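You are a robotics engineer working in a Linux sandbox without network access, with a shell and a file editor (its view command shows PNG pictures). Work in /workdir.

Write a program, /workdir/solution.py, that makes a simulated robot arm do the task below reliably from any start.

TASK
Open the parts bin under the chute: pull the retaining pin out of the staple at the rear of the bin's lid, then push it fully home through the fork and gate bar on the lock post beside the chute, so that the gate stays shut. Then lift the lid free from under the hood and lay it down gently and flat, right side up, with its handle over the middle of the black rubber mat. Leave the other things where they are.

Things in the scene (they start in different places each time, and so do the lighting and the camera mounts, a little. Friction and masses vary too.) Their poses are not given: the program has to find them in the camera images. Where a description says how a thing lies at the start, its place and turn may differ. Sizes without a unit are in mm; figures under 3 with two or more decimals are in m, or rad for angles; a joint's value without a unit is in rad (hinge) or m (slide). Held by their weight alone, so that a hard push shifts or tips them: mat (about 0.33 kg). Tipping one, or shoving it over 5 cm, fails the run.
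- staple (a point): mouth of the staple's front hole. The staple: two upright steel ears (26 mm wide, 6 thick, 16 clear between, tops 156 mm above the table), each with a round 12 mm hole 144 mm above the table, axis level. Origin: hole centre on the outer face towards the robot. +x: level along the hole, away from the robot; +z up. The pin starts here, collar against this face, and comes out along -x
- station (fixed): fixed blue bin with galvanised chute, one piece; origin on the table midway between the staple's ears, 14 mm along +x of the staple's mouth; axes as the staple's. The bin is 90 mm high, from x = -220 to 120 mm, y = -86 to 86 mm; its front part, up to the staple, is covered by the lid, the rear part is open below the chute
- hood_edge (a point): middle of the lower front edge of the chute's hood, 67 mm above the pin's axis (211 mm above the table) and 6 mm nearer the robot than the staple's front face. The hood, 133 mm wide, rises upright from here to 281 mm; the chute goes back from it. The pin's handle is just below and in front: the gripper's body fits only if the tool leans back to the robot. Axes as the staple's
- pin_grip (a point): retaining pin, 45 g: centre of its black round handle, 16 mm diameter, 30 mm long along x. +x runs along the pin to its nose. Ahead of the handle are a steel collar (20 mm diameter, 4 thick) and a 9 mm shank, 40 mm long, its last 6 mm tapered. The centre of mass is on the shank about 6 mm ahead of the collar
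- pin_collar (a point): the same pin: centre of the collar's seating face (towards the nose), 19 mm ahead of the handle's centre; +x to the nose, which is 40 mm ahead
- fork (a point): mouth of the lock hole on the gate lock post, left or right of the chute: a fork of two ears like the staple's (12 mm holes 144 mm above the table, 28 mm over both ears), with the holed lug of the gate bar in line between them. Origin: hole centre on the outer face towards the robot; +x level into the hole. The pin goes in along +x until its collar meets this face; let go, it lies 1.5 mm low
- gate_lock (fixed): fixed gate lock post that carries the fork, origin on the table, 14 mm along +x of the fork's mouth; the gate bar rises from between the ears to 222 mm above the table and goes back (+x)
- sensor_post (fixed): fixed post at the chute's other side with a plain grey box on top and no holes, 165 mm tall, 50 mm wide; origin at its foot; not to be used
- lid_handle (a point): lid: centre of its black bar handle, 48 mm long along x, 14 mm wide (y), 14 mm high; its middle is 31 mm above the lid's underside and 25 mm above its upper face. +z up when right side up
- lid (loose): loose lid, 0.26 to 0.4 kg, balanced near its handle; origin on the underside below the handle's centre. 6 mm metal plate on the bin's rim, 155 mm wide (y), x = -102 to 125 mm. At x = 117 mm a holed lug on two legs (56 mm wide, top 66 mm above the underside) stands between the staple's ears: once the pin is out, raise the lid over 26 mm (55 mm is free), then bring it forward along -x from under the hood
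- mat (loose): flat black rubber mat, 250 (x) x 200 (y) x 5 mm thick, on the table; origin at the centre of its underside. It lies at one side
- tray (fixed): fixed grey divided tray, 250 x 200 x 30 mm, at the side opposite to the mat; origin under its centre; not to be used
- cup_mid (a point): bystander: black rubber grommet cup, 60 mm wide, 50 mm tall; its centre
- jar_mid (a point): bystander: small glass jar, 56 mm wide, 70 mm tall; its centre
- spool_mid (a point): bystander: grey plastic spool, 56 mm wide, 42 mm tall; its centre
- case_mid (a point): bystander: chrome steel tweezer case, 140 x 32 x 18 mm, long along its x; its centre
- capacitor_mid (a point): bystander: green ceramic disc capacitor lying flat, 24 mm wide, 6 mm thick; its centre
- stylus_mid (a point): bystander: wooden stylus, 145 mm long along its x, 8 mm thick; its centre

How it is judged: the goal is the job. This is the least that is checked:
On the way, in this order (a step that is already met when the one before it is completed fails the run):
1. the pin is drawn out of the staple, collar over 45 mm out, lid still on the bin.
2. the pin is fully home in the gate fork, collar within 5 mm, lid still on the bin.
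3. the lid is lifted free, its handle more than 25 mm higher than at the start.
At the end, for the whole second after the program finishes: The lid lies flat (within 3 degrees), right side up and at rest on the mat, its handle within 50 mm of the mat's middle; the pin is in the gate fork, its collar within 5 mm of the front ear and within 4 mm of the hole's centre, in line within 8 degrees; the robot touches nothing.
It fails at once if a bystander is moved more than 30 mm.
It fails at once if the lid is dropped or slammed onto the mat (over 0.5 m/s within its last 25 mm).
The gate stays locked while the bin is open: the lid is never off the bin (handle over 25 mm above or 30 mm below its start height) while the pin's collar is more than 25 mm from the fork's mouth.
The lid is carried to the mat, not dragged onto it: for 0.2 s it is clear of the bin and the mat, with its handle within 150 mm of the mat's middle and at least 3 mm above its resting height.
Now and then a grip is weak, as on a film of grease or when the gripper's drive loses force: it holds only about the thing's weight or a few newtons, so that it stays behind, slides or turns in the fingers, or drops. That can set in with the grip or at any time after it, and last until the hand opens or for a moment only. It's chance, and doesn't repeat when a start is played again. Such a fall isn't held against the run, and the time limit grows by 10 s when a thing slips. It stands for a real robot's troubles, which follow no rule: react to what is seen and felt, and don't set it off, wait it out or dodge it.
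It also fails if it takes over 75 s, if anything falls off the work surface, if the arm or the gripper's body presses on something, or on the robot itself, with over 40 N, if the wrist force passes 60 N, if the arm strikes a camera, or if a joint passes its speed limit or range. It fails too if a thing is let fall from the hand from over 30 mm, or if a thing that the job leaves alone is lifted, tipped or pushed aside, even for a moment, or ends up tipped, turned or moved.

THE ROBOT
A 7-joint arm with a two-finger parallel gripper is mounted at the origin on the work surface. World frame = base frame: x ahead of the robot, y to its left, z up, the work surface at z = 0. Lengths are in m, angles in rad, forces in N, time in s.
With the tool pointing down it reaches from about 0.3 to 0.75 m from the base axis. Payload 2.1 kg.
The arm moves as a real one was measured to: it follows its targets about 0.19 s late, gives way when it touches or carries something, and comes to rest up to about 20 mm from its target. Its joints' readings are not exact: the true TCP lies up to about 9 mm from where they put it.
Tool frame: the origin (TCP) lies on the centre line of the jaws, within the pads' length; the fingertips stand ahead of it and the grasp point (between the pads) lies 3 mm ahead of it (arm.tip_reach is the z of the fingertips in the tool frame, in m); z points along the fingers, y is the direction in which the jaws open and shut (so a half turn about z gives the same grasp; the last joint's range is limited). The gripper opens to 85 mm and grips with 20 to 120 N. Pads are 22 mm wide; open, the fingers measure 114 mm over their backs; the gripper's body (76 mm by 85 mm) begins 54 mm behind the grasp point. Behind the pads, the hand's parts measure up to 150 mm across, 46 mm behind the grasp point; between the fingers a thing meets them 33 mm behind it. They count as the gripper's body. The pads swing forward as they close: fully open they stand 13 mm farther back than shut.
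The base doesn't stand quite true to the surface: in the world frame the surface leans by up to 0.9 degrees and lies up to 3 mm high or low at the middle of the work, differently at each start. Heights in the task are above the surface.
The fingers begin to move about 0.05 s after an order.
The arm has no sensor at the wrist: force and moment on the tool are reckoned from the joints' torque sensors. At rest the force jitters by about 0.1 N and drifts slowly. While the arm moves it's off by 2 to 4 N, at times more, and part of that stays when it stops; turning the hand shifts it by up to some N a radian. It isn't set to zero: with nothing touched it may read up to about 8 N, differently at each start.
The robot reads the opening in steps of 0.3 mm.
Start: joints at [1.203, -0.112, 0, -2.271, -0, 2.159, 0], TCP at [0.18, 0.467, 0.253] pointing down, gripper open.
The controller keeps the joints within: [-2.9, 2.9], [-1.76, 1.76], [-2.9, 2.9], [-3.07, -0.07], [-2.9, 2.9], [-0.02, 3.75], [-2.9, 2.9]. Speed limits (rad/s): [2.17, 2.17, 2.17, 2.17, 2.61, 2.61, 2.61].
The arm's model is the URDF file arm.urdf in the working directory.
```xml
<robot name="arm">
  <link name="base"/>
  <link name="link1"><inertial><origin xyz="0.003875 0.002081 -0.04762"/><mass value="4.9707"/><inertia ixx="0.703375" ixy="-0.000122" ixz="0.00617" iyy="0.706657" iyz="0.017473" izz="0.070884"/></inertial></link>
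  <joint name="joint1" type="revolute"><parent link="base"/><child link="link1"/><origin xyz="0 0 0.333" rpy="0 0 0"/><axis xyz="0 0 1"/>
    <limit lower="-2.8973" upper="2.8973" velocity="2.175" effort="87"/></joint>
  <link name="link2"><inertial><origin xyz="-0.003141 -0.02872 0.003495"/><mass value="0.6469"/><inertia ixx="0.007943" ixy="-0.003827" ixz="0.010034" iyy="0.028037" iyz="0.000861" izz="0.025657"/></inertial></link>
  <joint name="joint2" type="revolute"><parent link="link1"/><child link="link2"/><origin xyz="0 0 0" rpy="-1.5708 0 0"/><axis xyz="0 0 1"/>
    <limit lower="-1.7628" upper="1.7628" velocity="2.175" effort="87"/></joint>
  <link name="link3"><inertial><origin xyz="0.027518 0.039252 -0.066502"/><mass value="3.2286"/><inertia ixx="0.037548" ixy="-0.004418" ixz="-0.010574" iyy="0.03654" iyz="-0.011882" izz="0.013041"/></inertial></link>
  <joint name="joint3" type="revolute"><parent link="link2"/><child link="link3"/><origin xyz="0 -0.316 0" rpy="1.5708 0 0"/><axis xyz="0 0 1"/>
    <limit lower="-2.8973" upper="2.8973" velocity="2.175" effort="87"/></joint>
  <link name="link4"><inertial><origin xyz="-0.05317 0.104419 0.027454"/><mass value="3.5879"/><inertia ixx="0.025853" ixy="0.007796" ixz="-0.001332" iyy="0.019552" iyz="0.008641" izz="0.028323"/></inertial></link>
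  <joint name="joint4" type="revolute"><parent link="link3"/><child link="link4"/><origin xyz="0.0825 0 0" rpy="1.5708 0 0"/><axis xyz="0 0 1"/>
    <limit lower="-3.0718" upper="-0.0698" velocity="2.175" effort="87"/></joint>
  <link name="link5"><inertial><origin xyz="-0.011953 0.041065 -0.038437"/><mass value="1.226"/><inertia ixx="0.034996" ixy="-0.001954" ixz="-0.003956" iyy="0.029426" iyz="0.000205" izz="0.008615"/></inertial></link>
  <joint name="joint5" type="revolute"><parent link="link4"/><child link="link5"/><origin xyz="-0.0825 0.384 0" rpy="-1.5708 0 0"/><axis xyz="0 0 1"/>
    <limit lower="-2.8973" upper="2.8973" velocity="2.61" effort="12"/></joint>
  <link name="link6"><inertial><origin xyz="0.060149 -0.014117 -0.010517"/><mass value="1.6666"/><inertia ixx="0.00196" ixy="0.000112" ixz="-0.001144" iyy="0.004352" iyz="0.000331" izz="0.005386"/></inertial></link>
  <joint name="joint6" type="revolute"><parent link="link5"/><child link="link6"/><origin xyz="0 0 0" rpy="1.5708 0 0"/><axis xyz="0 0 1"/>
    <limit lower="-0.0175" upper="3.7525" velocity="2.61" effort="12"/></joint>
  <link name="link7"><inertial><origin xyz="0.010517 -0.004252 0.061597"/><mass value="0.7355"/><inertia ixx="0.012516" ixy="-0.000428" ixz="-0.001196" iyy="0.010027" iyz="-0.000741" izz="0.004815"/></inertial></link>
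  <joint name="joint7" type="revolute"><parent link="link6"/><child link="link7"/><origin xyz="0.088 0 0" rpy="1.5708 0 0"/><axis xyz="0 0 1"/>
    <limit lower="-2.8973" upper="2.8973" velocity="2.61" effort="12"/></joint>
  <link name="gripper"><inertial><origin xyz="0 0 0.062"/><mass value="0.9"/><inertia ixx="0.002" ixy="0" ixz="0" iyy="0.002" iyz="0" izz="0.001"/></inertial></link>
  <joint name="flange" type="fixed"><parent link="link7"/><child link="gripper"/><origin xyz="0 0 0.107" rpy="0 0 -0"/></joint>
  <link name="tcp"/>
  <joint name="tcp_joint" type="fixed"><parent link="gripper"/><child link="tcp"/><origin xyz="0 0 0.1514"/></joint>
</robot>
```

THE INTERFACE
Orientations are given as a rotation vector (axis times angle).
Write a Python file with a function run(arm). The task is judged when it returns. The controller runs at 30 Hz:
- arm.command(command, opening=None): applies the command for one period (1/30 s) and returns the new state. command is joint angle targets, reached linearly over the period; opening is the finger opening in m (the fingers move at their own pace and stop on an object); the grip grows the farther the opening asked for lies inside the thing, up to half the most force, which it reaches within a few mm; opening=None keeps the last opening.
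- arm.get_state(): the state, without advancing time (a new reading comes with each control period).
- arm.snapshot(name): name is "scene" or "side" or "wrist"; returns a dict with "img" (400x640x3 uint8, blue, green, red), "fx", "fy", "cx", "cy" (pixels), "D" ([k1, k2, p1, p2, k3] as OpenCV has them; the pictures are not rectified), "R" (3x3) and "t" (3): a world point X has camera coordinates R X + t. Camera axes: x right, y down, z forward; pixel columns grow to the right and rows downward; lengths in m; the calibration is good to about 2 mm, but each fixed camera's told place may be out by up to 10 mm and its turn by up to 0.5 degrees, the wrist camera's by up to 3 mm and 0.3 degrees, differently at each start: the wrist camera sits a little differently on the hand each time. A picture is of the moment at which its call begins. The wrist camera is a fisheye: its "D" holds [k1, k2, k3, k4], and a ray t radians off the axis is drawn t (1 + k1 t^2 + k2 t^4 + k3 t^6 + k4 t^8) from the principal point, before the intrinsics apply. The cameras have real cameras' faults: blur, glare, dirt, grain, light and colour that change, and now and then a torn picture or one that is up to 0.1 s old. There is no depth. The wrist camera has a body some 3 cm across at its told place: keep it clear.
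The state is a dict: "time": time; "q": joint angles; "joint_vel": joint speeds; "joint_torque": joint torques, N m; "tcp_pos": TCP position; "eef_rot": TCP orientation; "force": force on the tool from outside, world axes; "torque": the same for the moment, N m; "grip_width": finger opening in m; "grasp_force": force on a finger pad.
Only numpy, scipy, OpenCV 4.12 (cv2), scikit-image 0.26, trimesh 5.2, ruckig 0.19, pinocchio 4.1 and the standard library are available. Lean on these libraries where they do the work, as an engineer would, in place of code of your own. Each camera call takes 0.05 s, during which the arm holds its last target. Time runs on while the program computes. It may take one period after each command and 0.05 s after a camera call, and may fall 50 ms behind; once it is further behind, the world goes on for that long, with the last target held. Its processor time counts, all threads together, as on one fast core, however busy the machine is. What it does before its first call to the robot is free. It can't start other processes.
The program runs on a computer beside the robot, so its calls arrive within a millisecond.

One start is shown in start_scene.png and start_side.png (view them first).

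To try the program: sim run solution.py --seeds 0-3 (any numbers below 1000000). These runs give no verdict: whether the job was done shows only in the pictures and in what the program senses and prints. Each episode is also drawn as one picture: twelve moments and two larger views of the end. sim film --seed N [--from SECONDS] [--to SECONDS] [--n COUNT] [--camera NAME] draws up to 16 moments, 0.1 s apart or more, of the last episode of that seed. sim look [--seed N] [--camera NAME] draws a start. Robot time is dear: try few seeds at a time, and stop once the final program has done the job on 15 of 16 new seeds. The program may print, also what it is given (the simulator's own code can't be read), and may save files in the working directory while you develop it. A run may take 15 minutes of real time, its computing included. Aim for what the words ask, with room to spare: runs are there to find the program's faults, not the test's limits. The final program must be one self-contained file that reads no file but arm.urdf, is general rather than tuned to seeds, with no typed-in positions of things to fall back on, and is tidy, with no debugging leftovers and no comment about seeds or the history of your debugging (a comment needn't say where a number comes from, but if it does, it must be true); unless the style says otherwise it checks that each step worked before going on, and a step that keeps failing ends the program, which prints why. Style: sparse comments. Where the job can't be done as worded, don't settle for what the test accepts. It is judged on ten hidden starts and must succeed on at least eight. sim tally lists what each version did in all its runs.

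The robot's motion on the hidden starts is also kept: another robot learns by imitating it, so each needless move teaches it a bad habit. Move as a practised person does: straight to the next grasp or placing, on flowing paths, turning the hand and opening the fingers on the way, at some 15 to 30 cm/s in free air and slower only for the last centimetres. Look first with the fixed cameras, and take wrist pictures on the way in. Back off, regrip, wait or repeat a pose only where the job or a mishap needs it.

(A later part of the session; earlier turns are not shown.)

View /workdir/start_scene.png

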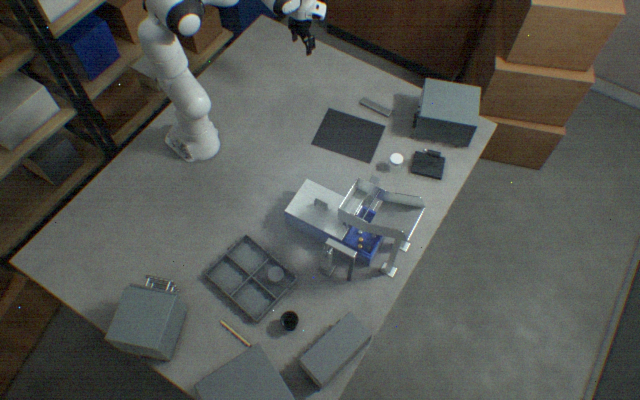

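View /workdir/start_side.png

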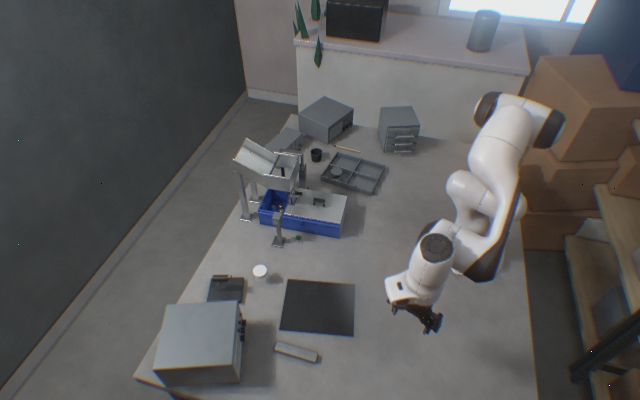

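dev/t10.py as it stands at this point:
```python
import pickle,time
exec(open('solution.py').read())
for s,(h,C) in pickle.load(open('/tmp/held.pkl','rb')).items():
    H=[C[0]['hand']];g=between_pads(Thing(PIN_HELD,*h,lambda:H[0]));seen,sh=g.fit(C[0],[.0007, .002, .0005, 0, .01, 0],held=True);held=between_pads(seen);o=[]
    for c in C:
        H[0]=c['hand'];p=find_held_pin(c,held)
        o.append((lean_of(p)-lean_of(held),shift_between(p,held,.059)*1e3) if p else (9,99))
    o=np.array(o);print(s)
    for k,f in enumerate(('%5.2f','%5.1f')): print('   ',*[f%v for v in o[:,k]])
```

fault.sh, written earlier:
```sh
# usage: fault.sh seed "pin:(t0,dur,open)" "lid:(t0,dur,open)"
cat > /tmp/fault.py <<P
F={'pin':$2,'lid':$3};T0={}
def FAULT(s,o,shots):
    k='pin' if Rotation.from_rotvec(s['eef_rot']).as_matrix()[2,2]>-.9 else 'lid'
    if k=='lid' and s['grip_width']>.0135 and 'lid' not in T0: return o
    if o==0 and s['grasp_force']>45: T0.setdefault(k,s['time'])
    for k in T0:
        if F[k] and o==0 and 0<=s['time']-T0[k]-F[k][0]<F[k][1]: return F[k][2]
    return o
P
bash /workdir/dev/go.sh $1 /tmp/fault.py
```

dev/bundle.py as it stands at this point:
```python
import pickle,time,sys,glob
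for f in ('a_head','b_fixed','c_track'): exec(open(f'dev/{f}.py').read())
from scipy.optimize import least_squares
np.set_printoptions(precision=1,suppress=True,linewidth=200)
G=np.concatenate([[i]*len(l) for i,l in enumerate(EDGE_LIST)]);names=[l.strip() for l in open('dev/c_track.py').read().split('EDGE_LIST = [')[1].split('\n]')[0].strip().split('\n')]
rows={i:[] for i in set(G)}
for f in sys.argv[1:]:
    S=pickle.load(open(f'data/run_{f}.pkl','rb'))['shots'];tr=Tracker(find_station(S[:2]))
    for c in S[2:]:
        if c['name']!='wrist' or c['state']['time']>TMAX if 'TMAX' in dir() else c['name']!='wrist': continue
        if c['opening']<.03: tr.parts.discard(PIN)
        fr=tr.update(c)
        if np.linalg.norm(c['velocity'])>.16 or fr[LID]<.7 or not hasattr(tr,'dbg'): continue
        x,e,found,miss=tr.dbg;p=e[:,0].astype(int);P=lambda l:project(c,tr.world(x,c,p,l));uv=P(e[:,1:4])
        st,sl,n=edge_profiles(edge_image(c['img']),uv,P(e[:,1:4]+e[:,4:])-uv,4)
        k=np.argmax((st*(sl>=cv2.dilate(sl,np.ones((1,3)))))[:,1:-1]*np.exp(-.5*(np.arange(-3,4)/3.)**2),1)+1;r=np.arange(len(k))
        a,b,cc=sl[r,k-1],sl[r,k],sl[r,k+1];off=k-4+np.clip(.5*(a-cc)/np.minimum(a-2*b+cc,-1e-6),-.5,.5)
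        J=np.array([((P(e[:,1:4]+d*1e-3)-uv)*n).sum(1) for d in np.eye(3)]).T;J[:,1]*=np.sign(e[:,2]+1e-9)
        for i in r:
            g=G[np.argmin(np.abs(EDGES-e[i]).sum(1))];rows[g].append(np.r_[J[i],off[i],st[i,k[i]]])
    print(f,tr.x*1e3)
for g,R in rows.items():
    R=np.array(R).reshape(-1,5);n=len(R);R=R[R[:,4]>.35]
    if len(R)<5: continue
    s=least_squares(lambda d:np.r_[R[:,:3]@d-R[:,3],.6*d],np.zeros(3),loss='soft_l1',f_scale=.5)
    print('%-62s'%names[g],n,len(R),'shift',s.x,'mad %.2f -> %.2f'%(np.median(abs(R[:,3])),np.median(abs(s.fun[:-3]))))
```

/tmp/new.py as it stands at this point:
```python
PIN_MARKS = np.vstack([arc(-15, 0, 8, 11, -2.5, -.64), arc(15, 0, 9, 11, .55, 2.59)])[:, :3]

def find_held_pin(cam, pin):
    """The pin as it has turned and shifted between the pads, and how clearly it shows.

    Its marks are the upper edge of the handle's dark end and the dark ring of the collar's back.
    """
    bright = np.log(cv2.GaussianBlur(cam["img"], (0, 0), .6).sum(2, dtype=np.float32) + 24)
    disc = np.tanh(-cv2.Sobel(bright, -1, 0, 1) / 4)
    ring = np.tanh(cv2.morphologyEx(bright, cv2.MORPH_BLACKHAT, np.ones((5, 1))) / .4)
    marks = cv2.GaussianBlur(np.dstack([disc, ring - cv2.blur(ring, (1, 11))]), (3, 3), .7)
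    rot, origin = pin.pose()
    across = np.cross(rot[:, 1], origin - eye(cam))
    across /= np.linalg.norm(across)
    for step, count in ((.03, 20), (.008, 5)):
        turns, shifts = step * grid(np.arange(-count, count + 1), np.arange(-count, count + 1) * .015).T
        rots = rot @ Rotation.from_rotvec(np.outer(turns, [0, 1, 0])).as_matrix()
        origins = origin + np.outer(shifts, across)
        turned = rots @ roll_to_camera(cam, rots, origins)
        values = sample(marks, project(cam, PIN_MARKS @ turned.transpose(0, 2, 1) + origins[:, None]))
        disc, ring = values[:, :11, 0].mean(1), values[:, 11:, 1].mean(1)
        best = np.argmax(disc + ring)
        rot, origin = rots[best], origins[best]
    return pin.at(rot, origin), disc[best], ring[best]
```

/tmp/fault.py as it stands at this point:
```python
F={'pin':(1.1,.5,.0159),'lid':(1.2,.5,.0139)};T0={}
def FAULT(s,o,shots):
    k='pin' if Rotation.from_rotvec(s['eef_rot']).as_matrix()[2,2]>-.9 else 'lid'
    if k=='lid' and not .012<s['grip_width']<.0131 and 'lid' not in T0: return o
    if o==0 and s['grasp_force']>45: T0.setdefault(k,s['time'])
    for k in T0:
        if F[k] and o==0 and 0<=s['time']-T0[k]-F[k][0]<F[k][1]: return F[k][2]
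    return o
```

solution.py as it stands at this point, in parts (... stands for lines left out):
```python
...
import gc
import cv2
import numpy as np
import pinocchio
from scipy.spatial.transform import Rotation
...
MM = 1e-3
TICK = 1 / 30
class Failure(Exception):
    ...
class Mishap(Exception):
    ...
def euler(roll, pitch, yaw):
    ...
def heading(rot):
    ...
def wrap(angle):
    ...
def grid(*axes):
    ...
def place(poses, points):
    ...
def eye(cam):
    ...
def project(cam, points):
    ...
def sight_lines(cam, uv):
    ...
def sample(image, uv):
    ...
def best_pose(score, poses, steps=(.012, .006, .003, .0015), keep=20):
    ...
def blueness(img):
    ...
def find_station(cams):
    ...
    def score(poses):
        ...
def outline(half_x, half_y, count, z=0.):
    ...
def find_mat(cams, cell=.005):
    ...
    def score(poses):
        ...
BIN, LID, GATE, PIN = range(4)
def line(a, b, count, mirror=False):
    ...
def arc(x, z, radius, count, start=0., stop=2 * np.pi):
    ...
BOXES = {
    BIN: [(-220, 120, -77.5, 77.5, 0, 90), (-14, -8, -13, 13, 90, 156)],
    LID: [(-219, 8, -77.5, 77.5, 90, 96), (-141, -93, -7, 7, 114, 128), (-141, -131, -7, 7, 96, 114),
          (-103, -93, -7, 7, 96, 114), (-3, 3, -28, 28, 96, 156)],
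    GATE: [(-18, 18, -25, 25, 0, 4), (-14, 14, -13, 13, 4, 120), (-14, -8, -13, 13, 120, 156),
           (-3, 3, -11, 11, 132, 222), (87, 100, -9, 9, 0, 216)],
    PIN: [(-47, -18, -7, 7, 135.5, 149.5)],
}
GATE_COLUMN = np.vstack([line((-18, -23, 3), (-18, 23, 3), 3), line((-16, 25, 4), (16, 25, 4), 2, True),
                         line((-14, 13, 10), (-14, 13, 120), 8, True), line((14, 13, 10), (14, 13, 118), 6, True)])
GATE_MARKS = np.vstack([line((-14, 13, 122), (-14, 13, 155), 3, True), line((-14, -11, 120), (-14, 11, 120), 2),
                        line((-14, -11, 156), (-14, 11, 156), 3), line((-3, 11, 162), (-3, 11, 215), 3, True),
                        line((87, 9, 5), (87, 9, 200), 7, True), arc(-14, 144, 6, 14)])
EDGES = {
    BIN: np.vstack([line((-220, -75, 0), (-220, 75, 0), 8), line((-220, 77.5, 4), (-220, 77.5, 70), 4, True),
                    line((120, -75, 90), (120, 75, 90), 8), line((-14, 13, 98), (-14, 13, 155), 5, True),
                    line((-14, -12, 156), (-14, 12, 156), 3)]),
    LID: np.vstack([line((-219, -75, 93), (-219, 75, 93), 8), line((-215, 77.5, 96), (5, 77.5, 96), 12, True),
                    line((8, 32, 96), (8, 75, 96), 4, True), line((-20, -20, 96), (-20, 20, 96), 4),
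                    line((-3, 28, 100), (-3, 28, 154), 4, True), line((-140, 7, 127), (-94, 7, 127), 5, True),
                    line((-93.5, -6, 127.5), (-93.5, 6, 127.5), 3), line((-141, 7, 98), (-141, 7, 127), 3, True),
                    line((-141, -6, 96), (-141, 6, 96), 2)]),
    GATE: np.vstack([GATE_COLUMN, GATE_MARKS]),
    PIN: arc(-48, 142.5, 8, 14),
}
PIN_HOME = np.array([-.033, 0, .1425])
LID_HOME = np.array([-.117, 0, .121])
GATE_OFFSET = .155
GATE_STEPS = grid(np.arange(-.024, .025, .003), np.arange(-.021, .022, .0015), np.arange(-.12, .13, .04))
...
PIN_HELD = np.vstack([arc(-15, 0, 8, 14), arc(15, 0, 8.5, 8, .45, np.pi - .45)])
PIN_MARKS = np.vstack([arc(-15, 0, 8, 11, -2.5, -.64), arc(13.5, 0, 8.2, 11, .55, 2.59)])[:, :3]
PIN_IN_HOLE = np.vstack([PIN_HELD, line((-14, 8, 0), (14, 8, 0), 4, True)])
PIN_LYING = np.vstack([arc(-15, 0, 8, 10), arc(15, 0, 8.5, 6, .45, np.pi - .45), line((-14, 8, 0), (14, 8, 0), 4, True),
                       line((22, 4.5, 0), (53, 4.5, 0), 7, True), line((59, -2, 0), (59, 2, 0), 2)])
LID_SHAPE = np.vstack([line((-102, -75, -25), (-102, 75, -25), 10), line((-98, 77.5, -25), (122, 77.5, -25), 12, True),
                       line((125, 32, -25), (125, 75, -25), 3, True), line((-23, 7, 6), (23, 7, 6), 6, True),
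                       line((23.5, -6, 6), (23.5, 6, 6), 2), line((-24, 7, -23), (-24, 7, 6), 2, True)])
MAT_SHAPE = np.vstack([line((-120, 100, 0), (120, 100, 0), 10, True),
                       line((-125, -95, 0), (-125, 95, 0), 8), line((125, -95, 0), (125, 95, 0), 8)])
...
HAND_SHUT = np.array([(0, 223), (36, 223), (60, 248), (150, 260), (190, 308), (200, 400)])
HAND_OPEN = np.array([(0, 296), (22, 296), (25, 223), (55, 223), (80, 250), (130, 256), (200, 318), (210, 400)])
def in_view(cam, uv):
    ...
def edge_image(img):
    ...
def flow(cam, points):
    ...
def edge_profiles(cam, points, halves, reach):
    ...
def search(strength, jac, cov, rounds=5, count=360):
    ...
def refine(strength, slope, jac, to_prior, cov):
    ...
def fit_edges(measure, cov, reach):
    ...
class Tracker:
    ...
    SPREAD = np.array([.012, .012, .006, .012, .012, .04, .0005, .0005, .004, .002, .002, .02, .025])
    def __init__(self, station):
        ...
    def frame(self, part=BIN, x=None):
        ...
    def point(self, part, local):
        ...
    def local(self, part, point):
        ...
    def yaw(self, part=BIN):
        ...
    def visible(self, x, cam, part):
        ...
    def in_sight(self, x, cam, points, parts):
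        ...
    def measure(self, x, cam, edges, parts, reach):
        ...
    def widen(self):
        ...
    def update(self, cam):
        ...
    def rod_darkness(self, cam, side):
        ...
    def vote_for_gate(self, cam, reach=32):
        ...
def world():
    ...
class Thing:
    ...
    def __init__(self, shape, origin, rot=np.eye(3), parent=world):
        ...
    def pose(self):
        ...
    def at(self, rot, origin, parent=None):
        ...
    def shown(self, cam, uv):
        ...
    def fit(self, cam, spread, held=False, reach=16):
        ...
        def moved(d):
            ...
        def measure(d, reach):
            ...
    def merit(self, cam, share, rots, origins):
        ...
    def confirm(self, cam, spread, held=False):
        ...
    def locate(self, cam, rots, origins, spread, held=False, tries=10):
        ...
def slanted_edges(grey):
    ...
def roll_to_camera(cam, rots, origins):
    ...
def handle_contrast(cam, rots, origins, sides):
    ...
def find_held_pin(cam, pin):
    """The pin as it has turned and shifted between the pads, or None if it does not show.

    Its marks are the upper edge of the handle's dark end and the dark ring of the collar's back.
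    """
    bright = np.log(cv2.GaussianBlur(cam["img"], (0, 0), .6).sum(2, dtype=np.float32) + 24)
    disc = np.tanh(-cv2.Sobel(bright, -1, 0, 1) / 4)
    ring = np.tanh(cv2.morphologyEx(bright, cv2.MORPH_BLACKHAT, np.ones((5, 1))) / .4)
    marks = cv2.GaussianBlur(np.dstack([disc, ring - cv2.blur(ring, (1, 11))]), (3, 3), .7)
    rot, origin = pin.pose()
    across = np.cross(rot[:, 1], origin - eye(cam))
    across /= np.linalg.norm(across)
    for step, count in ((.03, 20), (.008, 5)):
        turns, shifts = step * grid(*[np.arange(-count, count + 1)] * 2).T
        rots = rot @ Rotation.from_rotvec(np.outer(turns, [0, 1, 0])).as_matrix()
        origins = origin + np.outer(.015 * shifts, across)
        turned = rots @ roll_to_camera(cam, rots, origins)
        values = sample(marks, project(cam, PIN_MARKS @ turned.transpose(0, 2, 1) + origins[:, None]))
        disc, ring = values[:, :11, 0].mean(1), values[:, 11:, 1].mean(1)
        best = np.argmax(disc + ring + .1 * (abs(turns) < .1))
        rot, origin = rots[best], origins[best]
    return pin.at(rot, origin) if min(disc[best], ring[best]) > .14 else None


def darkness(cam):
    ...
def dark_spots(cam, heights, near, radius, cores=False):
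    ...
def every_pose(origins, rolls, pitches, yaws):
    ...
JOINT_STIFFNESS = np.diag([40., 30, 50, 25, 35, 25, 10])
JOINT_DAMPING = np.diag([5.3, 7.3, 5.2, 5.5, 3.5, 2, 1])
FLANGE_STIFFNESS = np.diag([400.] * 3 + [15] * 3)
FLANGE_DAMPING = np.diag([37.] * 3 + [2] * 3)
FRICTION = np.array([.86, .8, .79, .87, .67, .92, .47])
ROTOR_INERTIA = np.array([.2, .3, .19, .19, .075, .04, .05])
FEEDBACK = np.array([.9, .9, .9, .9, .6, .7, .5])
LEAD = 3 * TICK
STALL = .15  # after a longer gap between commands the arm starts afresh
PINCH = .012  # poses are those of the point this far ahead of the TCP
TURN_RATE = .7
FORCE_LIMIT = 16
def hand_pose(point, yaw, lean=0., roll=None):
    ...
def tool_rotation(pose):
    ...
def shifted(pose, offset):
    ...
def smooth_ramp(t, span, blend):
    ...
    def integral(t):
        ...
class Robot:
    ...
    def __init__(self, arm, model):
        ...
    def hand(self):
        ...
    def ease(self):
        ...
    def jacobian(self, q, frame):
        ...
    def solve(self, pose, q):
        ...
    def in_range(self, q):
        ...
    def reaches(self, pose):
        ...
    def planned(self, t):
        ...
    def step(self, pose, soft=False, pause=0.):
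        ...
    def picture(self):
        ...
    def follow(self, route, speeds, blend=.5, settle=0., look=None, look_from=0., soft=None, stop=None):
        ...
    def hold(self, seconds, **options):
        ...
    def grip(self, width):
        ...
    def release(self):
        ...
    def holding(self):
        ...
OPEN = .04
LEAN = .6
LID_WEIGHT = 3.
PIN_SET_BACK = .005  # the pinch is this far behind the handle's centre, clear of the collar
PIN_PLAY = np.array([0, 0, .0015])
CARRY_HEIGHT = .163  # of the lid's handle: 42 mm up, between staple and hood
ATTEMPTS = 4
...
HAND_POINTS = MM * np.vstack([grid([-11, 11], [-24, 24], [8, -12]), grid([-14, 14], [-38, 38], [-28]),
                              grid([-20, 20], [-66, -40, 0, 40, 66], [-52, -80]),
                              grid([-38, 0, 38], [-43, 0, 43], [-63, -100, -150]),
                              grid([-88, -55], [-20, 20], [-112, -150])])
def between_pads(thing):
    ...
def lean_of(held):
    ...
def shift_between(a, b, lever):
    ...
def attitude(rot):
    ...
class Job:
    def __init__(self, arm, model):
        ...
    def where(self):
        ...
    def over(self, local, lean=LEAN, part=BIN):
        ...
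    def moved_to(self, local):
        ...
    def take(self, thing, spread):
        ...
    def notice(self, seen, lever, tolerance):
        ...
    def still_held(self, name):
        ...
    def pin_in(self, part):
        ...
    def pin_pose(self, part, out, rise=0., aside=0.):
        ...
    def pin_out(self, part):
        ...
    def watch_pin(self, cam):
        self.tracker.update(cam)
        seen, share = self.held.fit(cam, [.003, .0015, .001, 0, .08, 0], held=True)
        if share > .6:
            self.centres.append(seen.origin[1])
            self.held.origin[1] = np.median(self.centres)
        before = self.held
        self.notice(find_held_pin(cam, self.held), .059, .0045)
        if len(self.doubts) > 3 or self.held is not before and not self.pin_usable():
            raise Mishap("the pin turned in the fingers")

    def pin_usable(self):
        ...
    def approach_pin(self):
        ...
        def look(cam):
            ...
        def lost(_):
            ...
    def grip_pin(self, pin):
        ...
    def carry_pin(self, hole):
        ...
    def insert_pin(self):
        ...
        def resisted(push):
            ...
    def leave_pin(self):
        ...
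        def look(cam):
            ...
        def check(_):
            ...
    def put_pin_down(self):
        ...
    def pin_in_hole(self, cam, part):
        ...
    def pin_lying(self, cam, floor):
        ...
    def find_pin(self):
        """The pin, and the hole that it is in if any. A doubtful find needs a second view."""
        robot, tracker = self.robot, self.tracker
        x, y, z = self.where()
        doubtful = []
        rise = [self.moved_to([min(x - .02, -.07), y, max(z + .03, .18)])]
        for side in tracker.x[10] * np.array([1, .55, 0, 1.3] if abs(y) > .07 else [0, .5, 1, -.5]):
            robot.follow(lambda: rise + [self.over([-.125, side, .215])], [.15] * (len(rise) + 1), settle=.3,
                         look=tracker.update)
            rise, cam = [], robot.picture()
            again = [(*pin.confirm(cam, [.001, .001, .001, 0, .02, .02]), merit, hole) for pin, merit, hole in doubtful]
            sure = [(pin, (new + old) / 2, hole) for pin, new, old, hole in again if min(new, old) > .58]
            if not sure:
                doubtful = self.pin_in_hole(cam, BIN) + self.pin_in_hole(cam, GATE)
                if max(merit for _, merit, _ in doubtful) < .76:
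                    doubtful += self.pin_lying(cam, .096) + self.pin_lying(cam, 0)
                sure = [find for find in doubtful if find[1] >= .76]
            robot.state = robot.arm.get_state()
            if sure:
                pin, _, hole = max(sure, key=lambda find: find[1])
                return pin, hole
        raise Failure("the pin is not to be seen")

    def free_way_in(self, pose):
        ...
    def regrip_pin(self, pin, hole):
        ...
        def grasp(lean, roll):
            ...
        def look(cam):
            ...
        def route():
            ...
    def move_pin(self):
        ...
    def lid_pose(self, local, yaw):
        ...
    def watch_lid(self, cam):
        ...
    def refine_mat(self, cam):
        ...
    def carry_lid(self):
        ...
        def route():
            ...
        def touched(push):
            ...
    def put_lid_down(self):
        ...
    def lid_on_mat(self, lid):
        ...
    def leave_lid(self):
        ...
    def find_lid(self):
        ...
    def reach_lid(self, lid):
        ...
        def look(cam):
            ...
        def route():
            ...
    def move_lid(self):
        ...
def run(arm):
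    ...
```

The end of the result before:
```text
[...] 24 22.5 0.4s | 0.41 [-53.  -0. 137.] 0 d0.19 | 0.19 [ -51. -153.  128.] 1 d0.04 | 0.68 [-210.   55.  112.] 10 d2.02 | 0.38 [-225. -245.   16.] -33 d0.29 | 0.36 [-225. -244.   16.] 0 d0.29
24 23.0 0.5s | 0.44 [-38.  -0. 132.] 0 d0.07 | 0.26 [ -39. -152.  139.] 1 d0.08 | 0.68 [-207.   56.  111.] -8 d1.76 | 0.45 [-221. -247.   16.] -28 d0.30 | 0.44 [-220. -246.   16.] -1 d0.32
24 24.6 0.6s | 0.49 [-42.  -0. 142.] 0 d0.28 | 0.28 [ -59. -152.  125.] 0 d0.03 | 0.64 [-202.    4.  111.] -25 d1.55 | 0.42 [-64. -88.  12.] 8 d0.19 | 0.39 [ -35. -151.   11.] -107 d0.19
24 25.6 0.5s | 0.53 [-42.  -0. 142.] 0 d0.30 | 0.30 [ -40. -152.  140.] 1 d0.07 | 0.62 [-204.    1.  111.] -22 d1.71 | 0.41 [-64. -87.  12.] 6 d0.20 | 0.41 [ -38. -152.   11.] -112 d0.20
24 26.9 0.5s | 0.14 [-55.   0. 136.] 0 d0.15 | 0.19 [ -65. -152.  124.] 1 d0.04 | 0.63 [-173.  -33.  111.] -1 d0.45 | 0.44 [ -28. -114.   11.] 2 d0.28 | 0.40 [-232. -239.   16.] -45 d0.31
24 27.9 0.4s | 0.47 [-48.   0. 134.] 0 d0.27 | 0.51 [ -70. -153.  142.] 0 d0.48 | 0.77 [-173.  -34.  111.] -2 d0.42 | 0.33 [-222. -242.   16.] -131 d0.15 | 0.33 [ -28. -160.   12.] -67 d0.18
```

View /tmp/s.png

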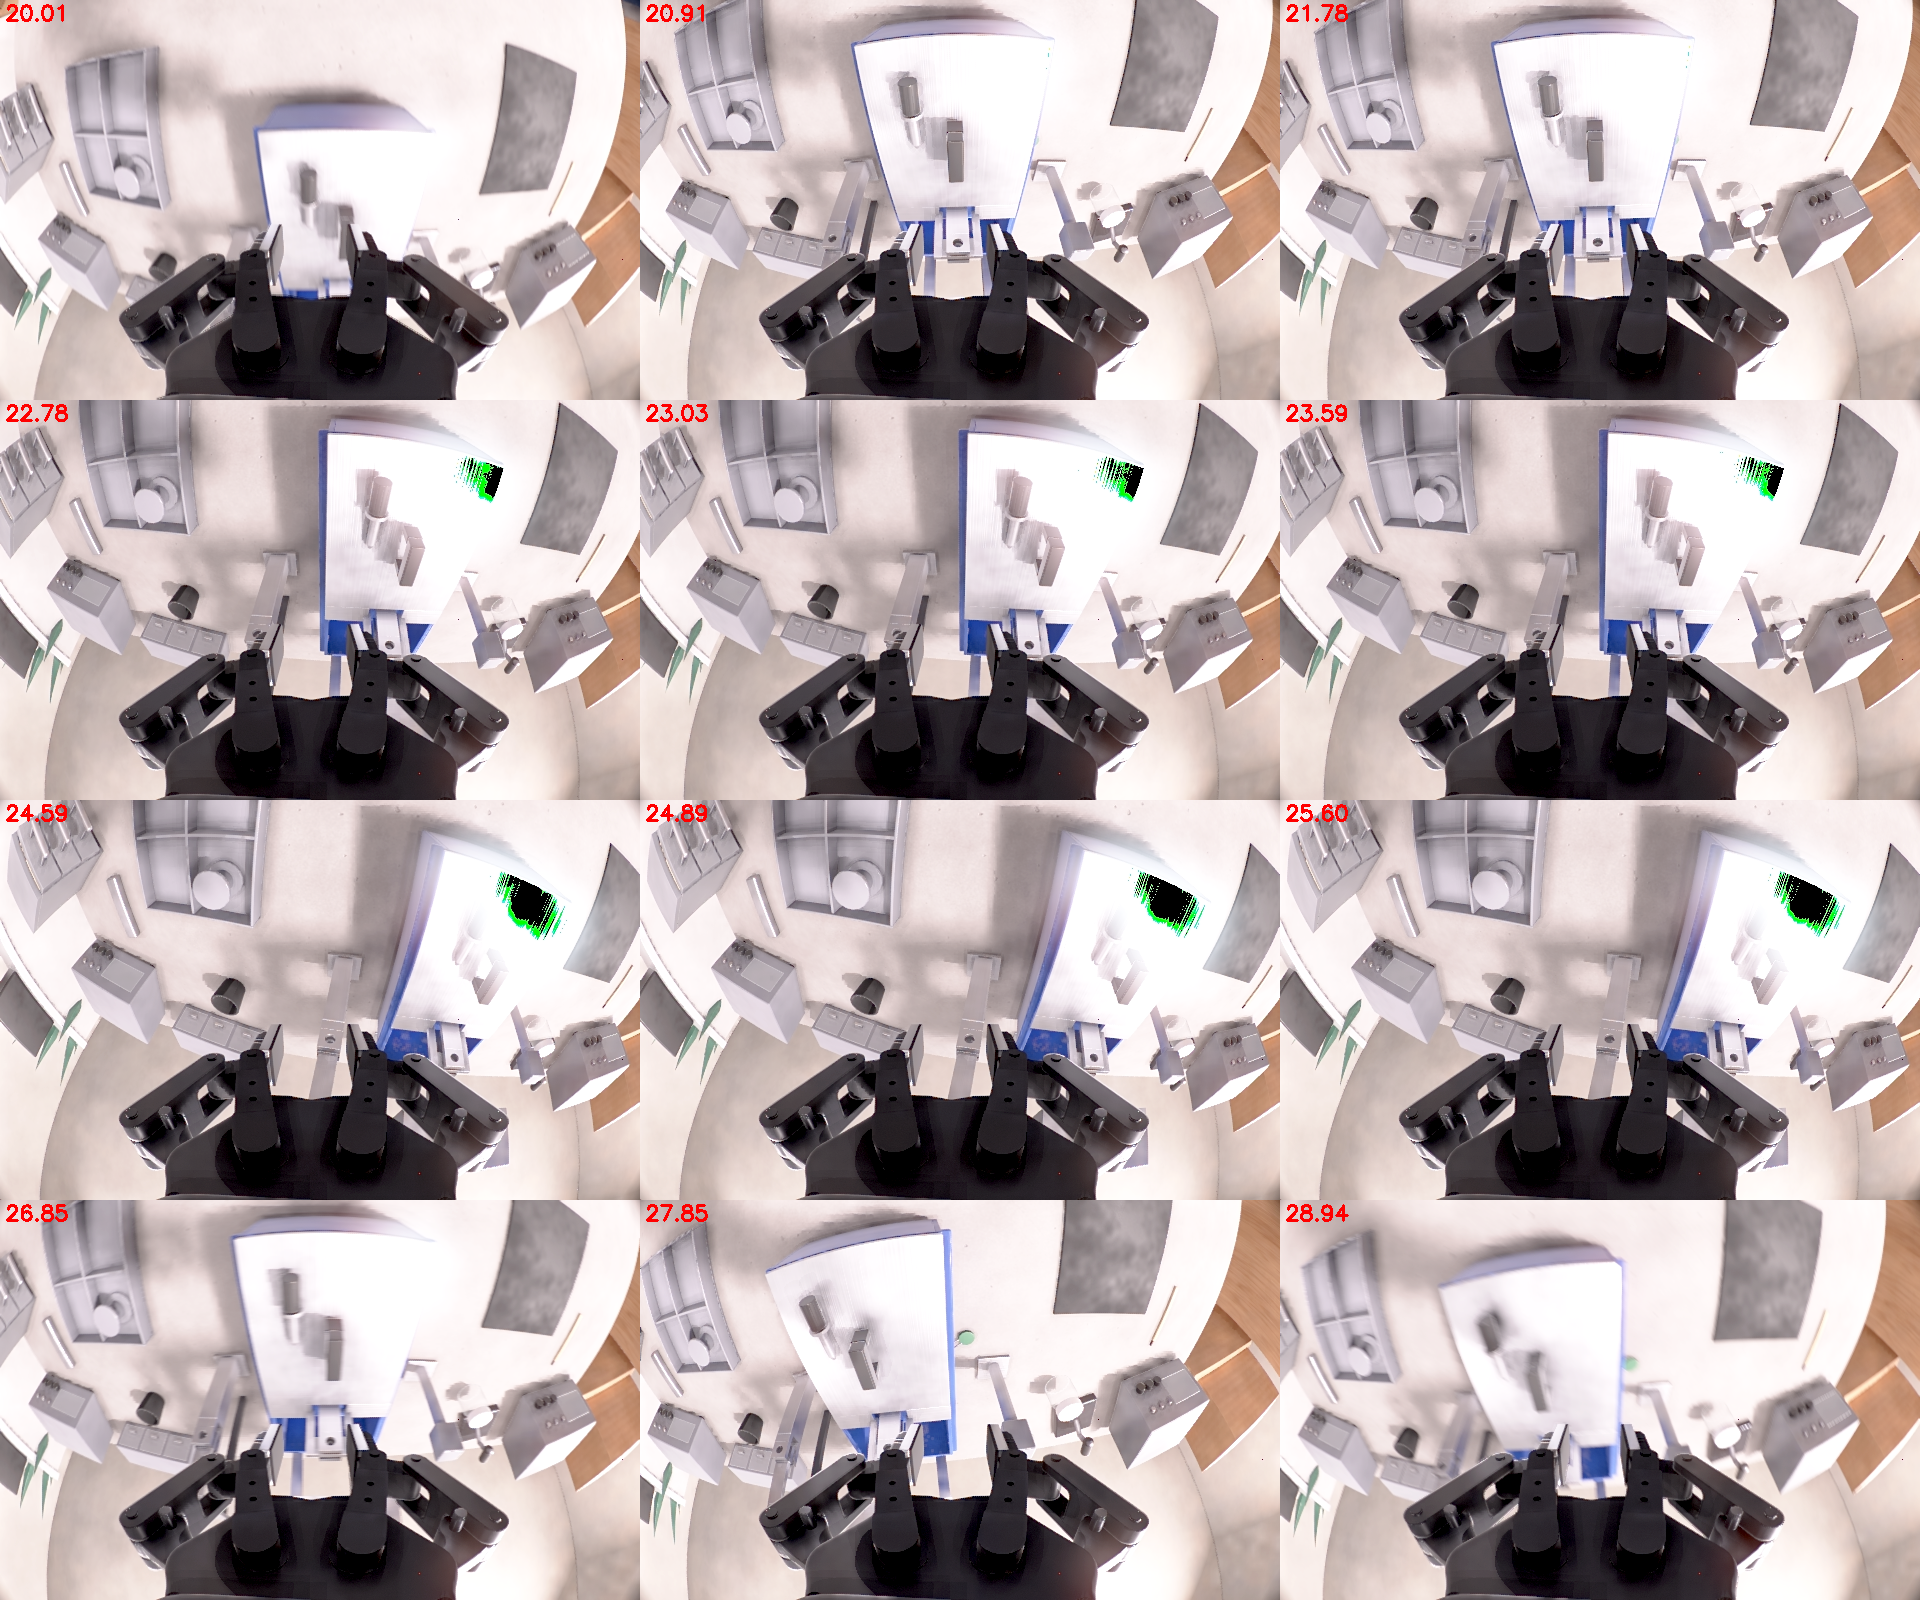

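```bash
cd /workdir && python - <<'P'
def sub(f,a,b):
    s=open(f).read(); assert s.count(a)==1,(f,a); open(f,'w').write(s.replace(a,b))
f='dev/c_track.py'
sub(f,'''    for step, count in ((.03, 20), (.008, 5)):
        turns, shifts = step * grid(*[np.arange(-count, count + 1)] * 2).T
''','''    coarse = grid(np.arange(-7, 26) * .03, np.arange(-15, 16) * .00045)
    fine = grid(np.arange(-5, 6) * .008, np.arange(-5, 6) * .00012)
    for turns, shifts in (coarse.T, fine.T):
''')
sub(f,"np.outer(.015 * shifts, across)","np.outer(shifts, across)")
f='dev/e_job.py'
sub(f,".059, .0045)",".059, .0055)")
sub(f,'''        """The pin, and the hole that it is in if any. A doubtful find needs a second view."""''','''        """The pin, and the hole that it is in if any. A doubtful find far from the hand needs a second view."""''')
sub(f,"        doubtful = []\n        rise = [self.moved_to([min(x - .02","        near, doubtful = robot.pose[:3], []\n        rise = [self.moved_to([min(x - .02")
sub(f,'''                doubtful = self.pin_in_hole(cam, BIN) + self.pin_in_hole(cam, GATE)
                if max(merit for _, merit, _ in doubtful) < .76:
                    doubtful += self.pin_lying(cam, .096) + self.pin_lying(cam, 0)
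                sure = [find for find in doubtful if find[1] >= .76]
''','''                finds = self.pin_in_hole(cam, BIN) + self.pin_in_hole(cam, GATE)
                if max(merit for _, merit, _ in finds) < .76:
                    finds += self.pin_lying(cam, .096) + self.pin_lying(cam, 0)
                doubtful += [find for find in finds if find[1] > .58]
                sure = [(pin, merit, hole) for pin, merit, hole in finds
                        if merit >= (.62 if np.linalg.norm(pin.pose()[1] - near) < .03 else .76)]
''')
P
cat dev/[a-e]_*.py > solution.py; python dev/t10.py | awk 'NR%3!=2'; bash dev/fault.sh 25 "(1.1,.5,.0159)" "(1.6,.6,.01405)"
```

```text
4
      1.4   0.9   0.7   1.1   1.5   1.4   1.9   1.5   1.5   1.9   1.5   1.5   1.5   1.9   1.5   1.4
5
      0.8   0.8   0.8   0.8   1.2   1.2   1.6   1.2   0.8   0.8   1.2   0.8   0.8   0.8   1.1   1.1   0.7   1.1
6
      0.9   0.6   0.1   0.3   0.1   0.6   0.8   0.1   0.1   0.1   0.1   0.1   0.6   0.1   0.5   0.1
7
      4.2   2.7  99.0   1.9   3.2   2.5   2.8   2.7   2.0   2.5   2.5   2.5   2.5   2.5   3.1   1.9
8
      0.7   1.2   1.6   1.6   0.7   0.7   0.7   0.3   0.7   0.4   0.1   0.3   0.3   0.1   0.1   0.1
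9
      0.2   0.4   0.6   0.6   0.1   0.4   0.1   0.1   0.7   0.4   0.4   0.3   0.3   0.4   0.4   0.9
10
      0.3   0.3   0.2   0.2   0.4   0.2   0.2   0.3   0.2   1.0   0.4   0.2   0.2   0.2   0.2   0.7
11
      1.0   0.7   0.2   0.7   2.1   2.1   1.6   1.6   1.7   2.1   2.1   1.7   1.7   1.7   1.7   1.6
12
      0.3   0.3   0.3   0.9   0.2   0.6   0.3   0.3   0.1   0.2   0.1   0.3   0.3   0.2   0.2   0.2   0.2
13
      0.3   0.2   0.6   1.0   0.6   0.6   0.2   0.6   0.6   0.6   0.6   0.6   1.0   0.6   0.6   1.0   0.6   0.7
20
      0.4   0.4   0.8   1.7   1.6   1.2   0.8   0.4   0.4   0.7   0.4   0.8   0.7   0.8   1.3   0.4   0.5   0.1
21
      0.6   0.6   0.6   0.8   1.6   0.6   0.3   0.3   0.3   0.6   0.3   0.6   0.6   0.6   0.6   0.6   0.3   0.6
22
      0.8   0.8   0.8   0.2   0.3   0.5   0.4   0.5   1.2   0.9   0.8   0.9   0.9   1.2   0.8   0.8   1.2
23
      0.5   0.4   0.2   1.0   1.0   0.4   0.2   0.8   0.8   0.2   0.5   0.2   0.2   0.4   0.4   0.3   0.3   0.5
24
      0.7   0.2   0.6  18.3  25.7  26.2  25.7  26.0  25.7  26.3  26.5  25.7  26.2  26.0  26.2  26.2  26.5  26.2  25.7  26.2  26.2
seed 25: ran (20.79 s, 2.86 s of it while the program computed)
  peaks (forces smoothed over 0.04 s; joint_speed as a share of its limit): {'wrist_N': 6.42, 'joint_speed': 0.51}
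  printed:
      9.1 insert_pin ('out -0.9', array([1.5, 1.5, 1.5, 1.7, 1.6, 2. , 1.9, 2.3, 2.4]))
      13.9 notice (1, array([-0.1,  2.7, -2. ]), np.float64(-0.0))
      14.2 notice (2, array([-0.1,  2.7, -2. ]), np.float64(-0.0))
    Mishap: the lid slipped out of the fingers.
      18.4 find_lid (array([-370.7, -116.1,   29.3]), array([-0.8,  0.4, 13.3]))
    Stopped: the pose needed is out of the joints' range.
1 run
```

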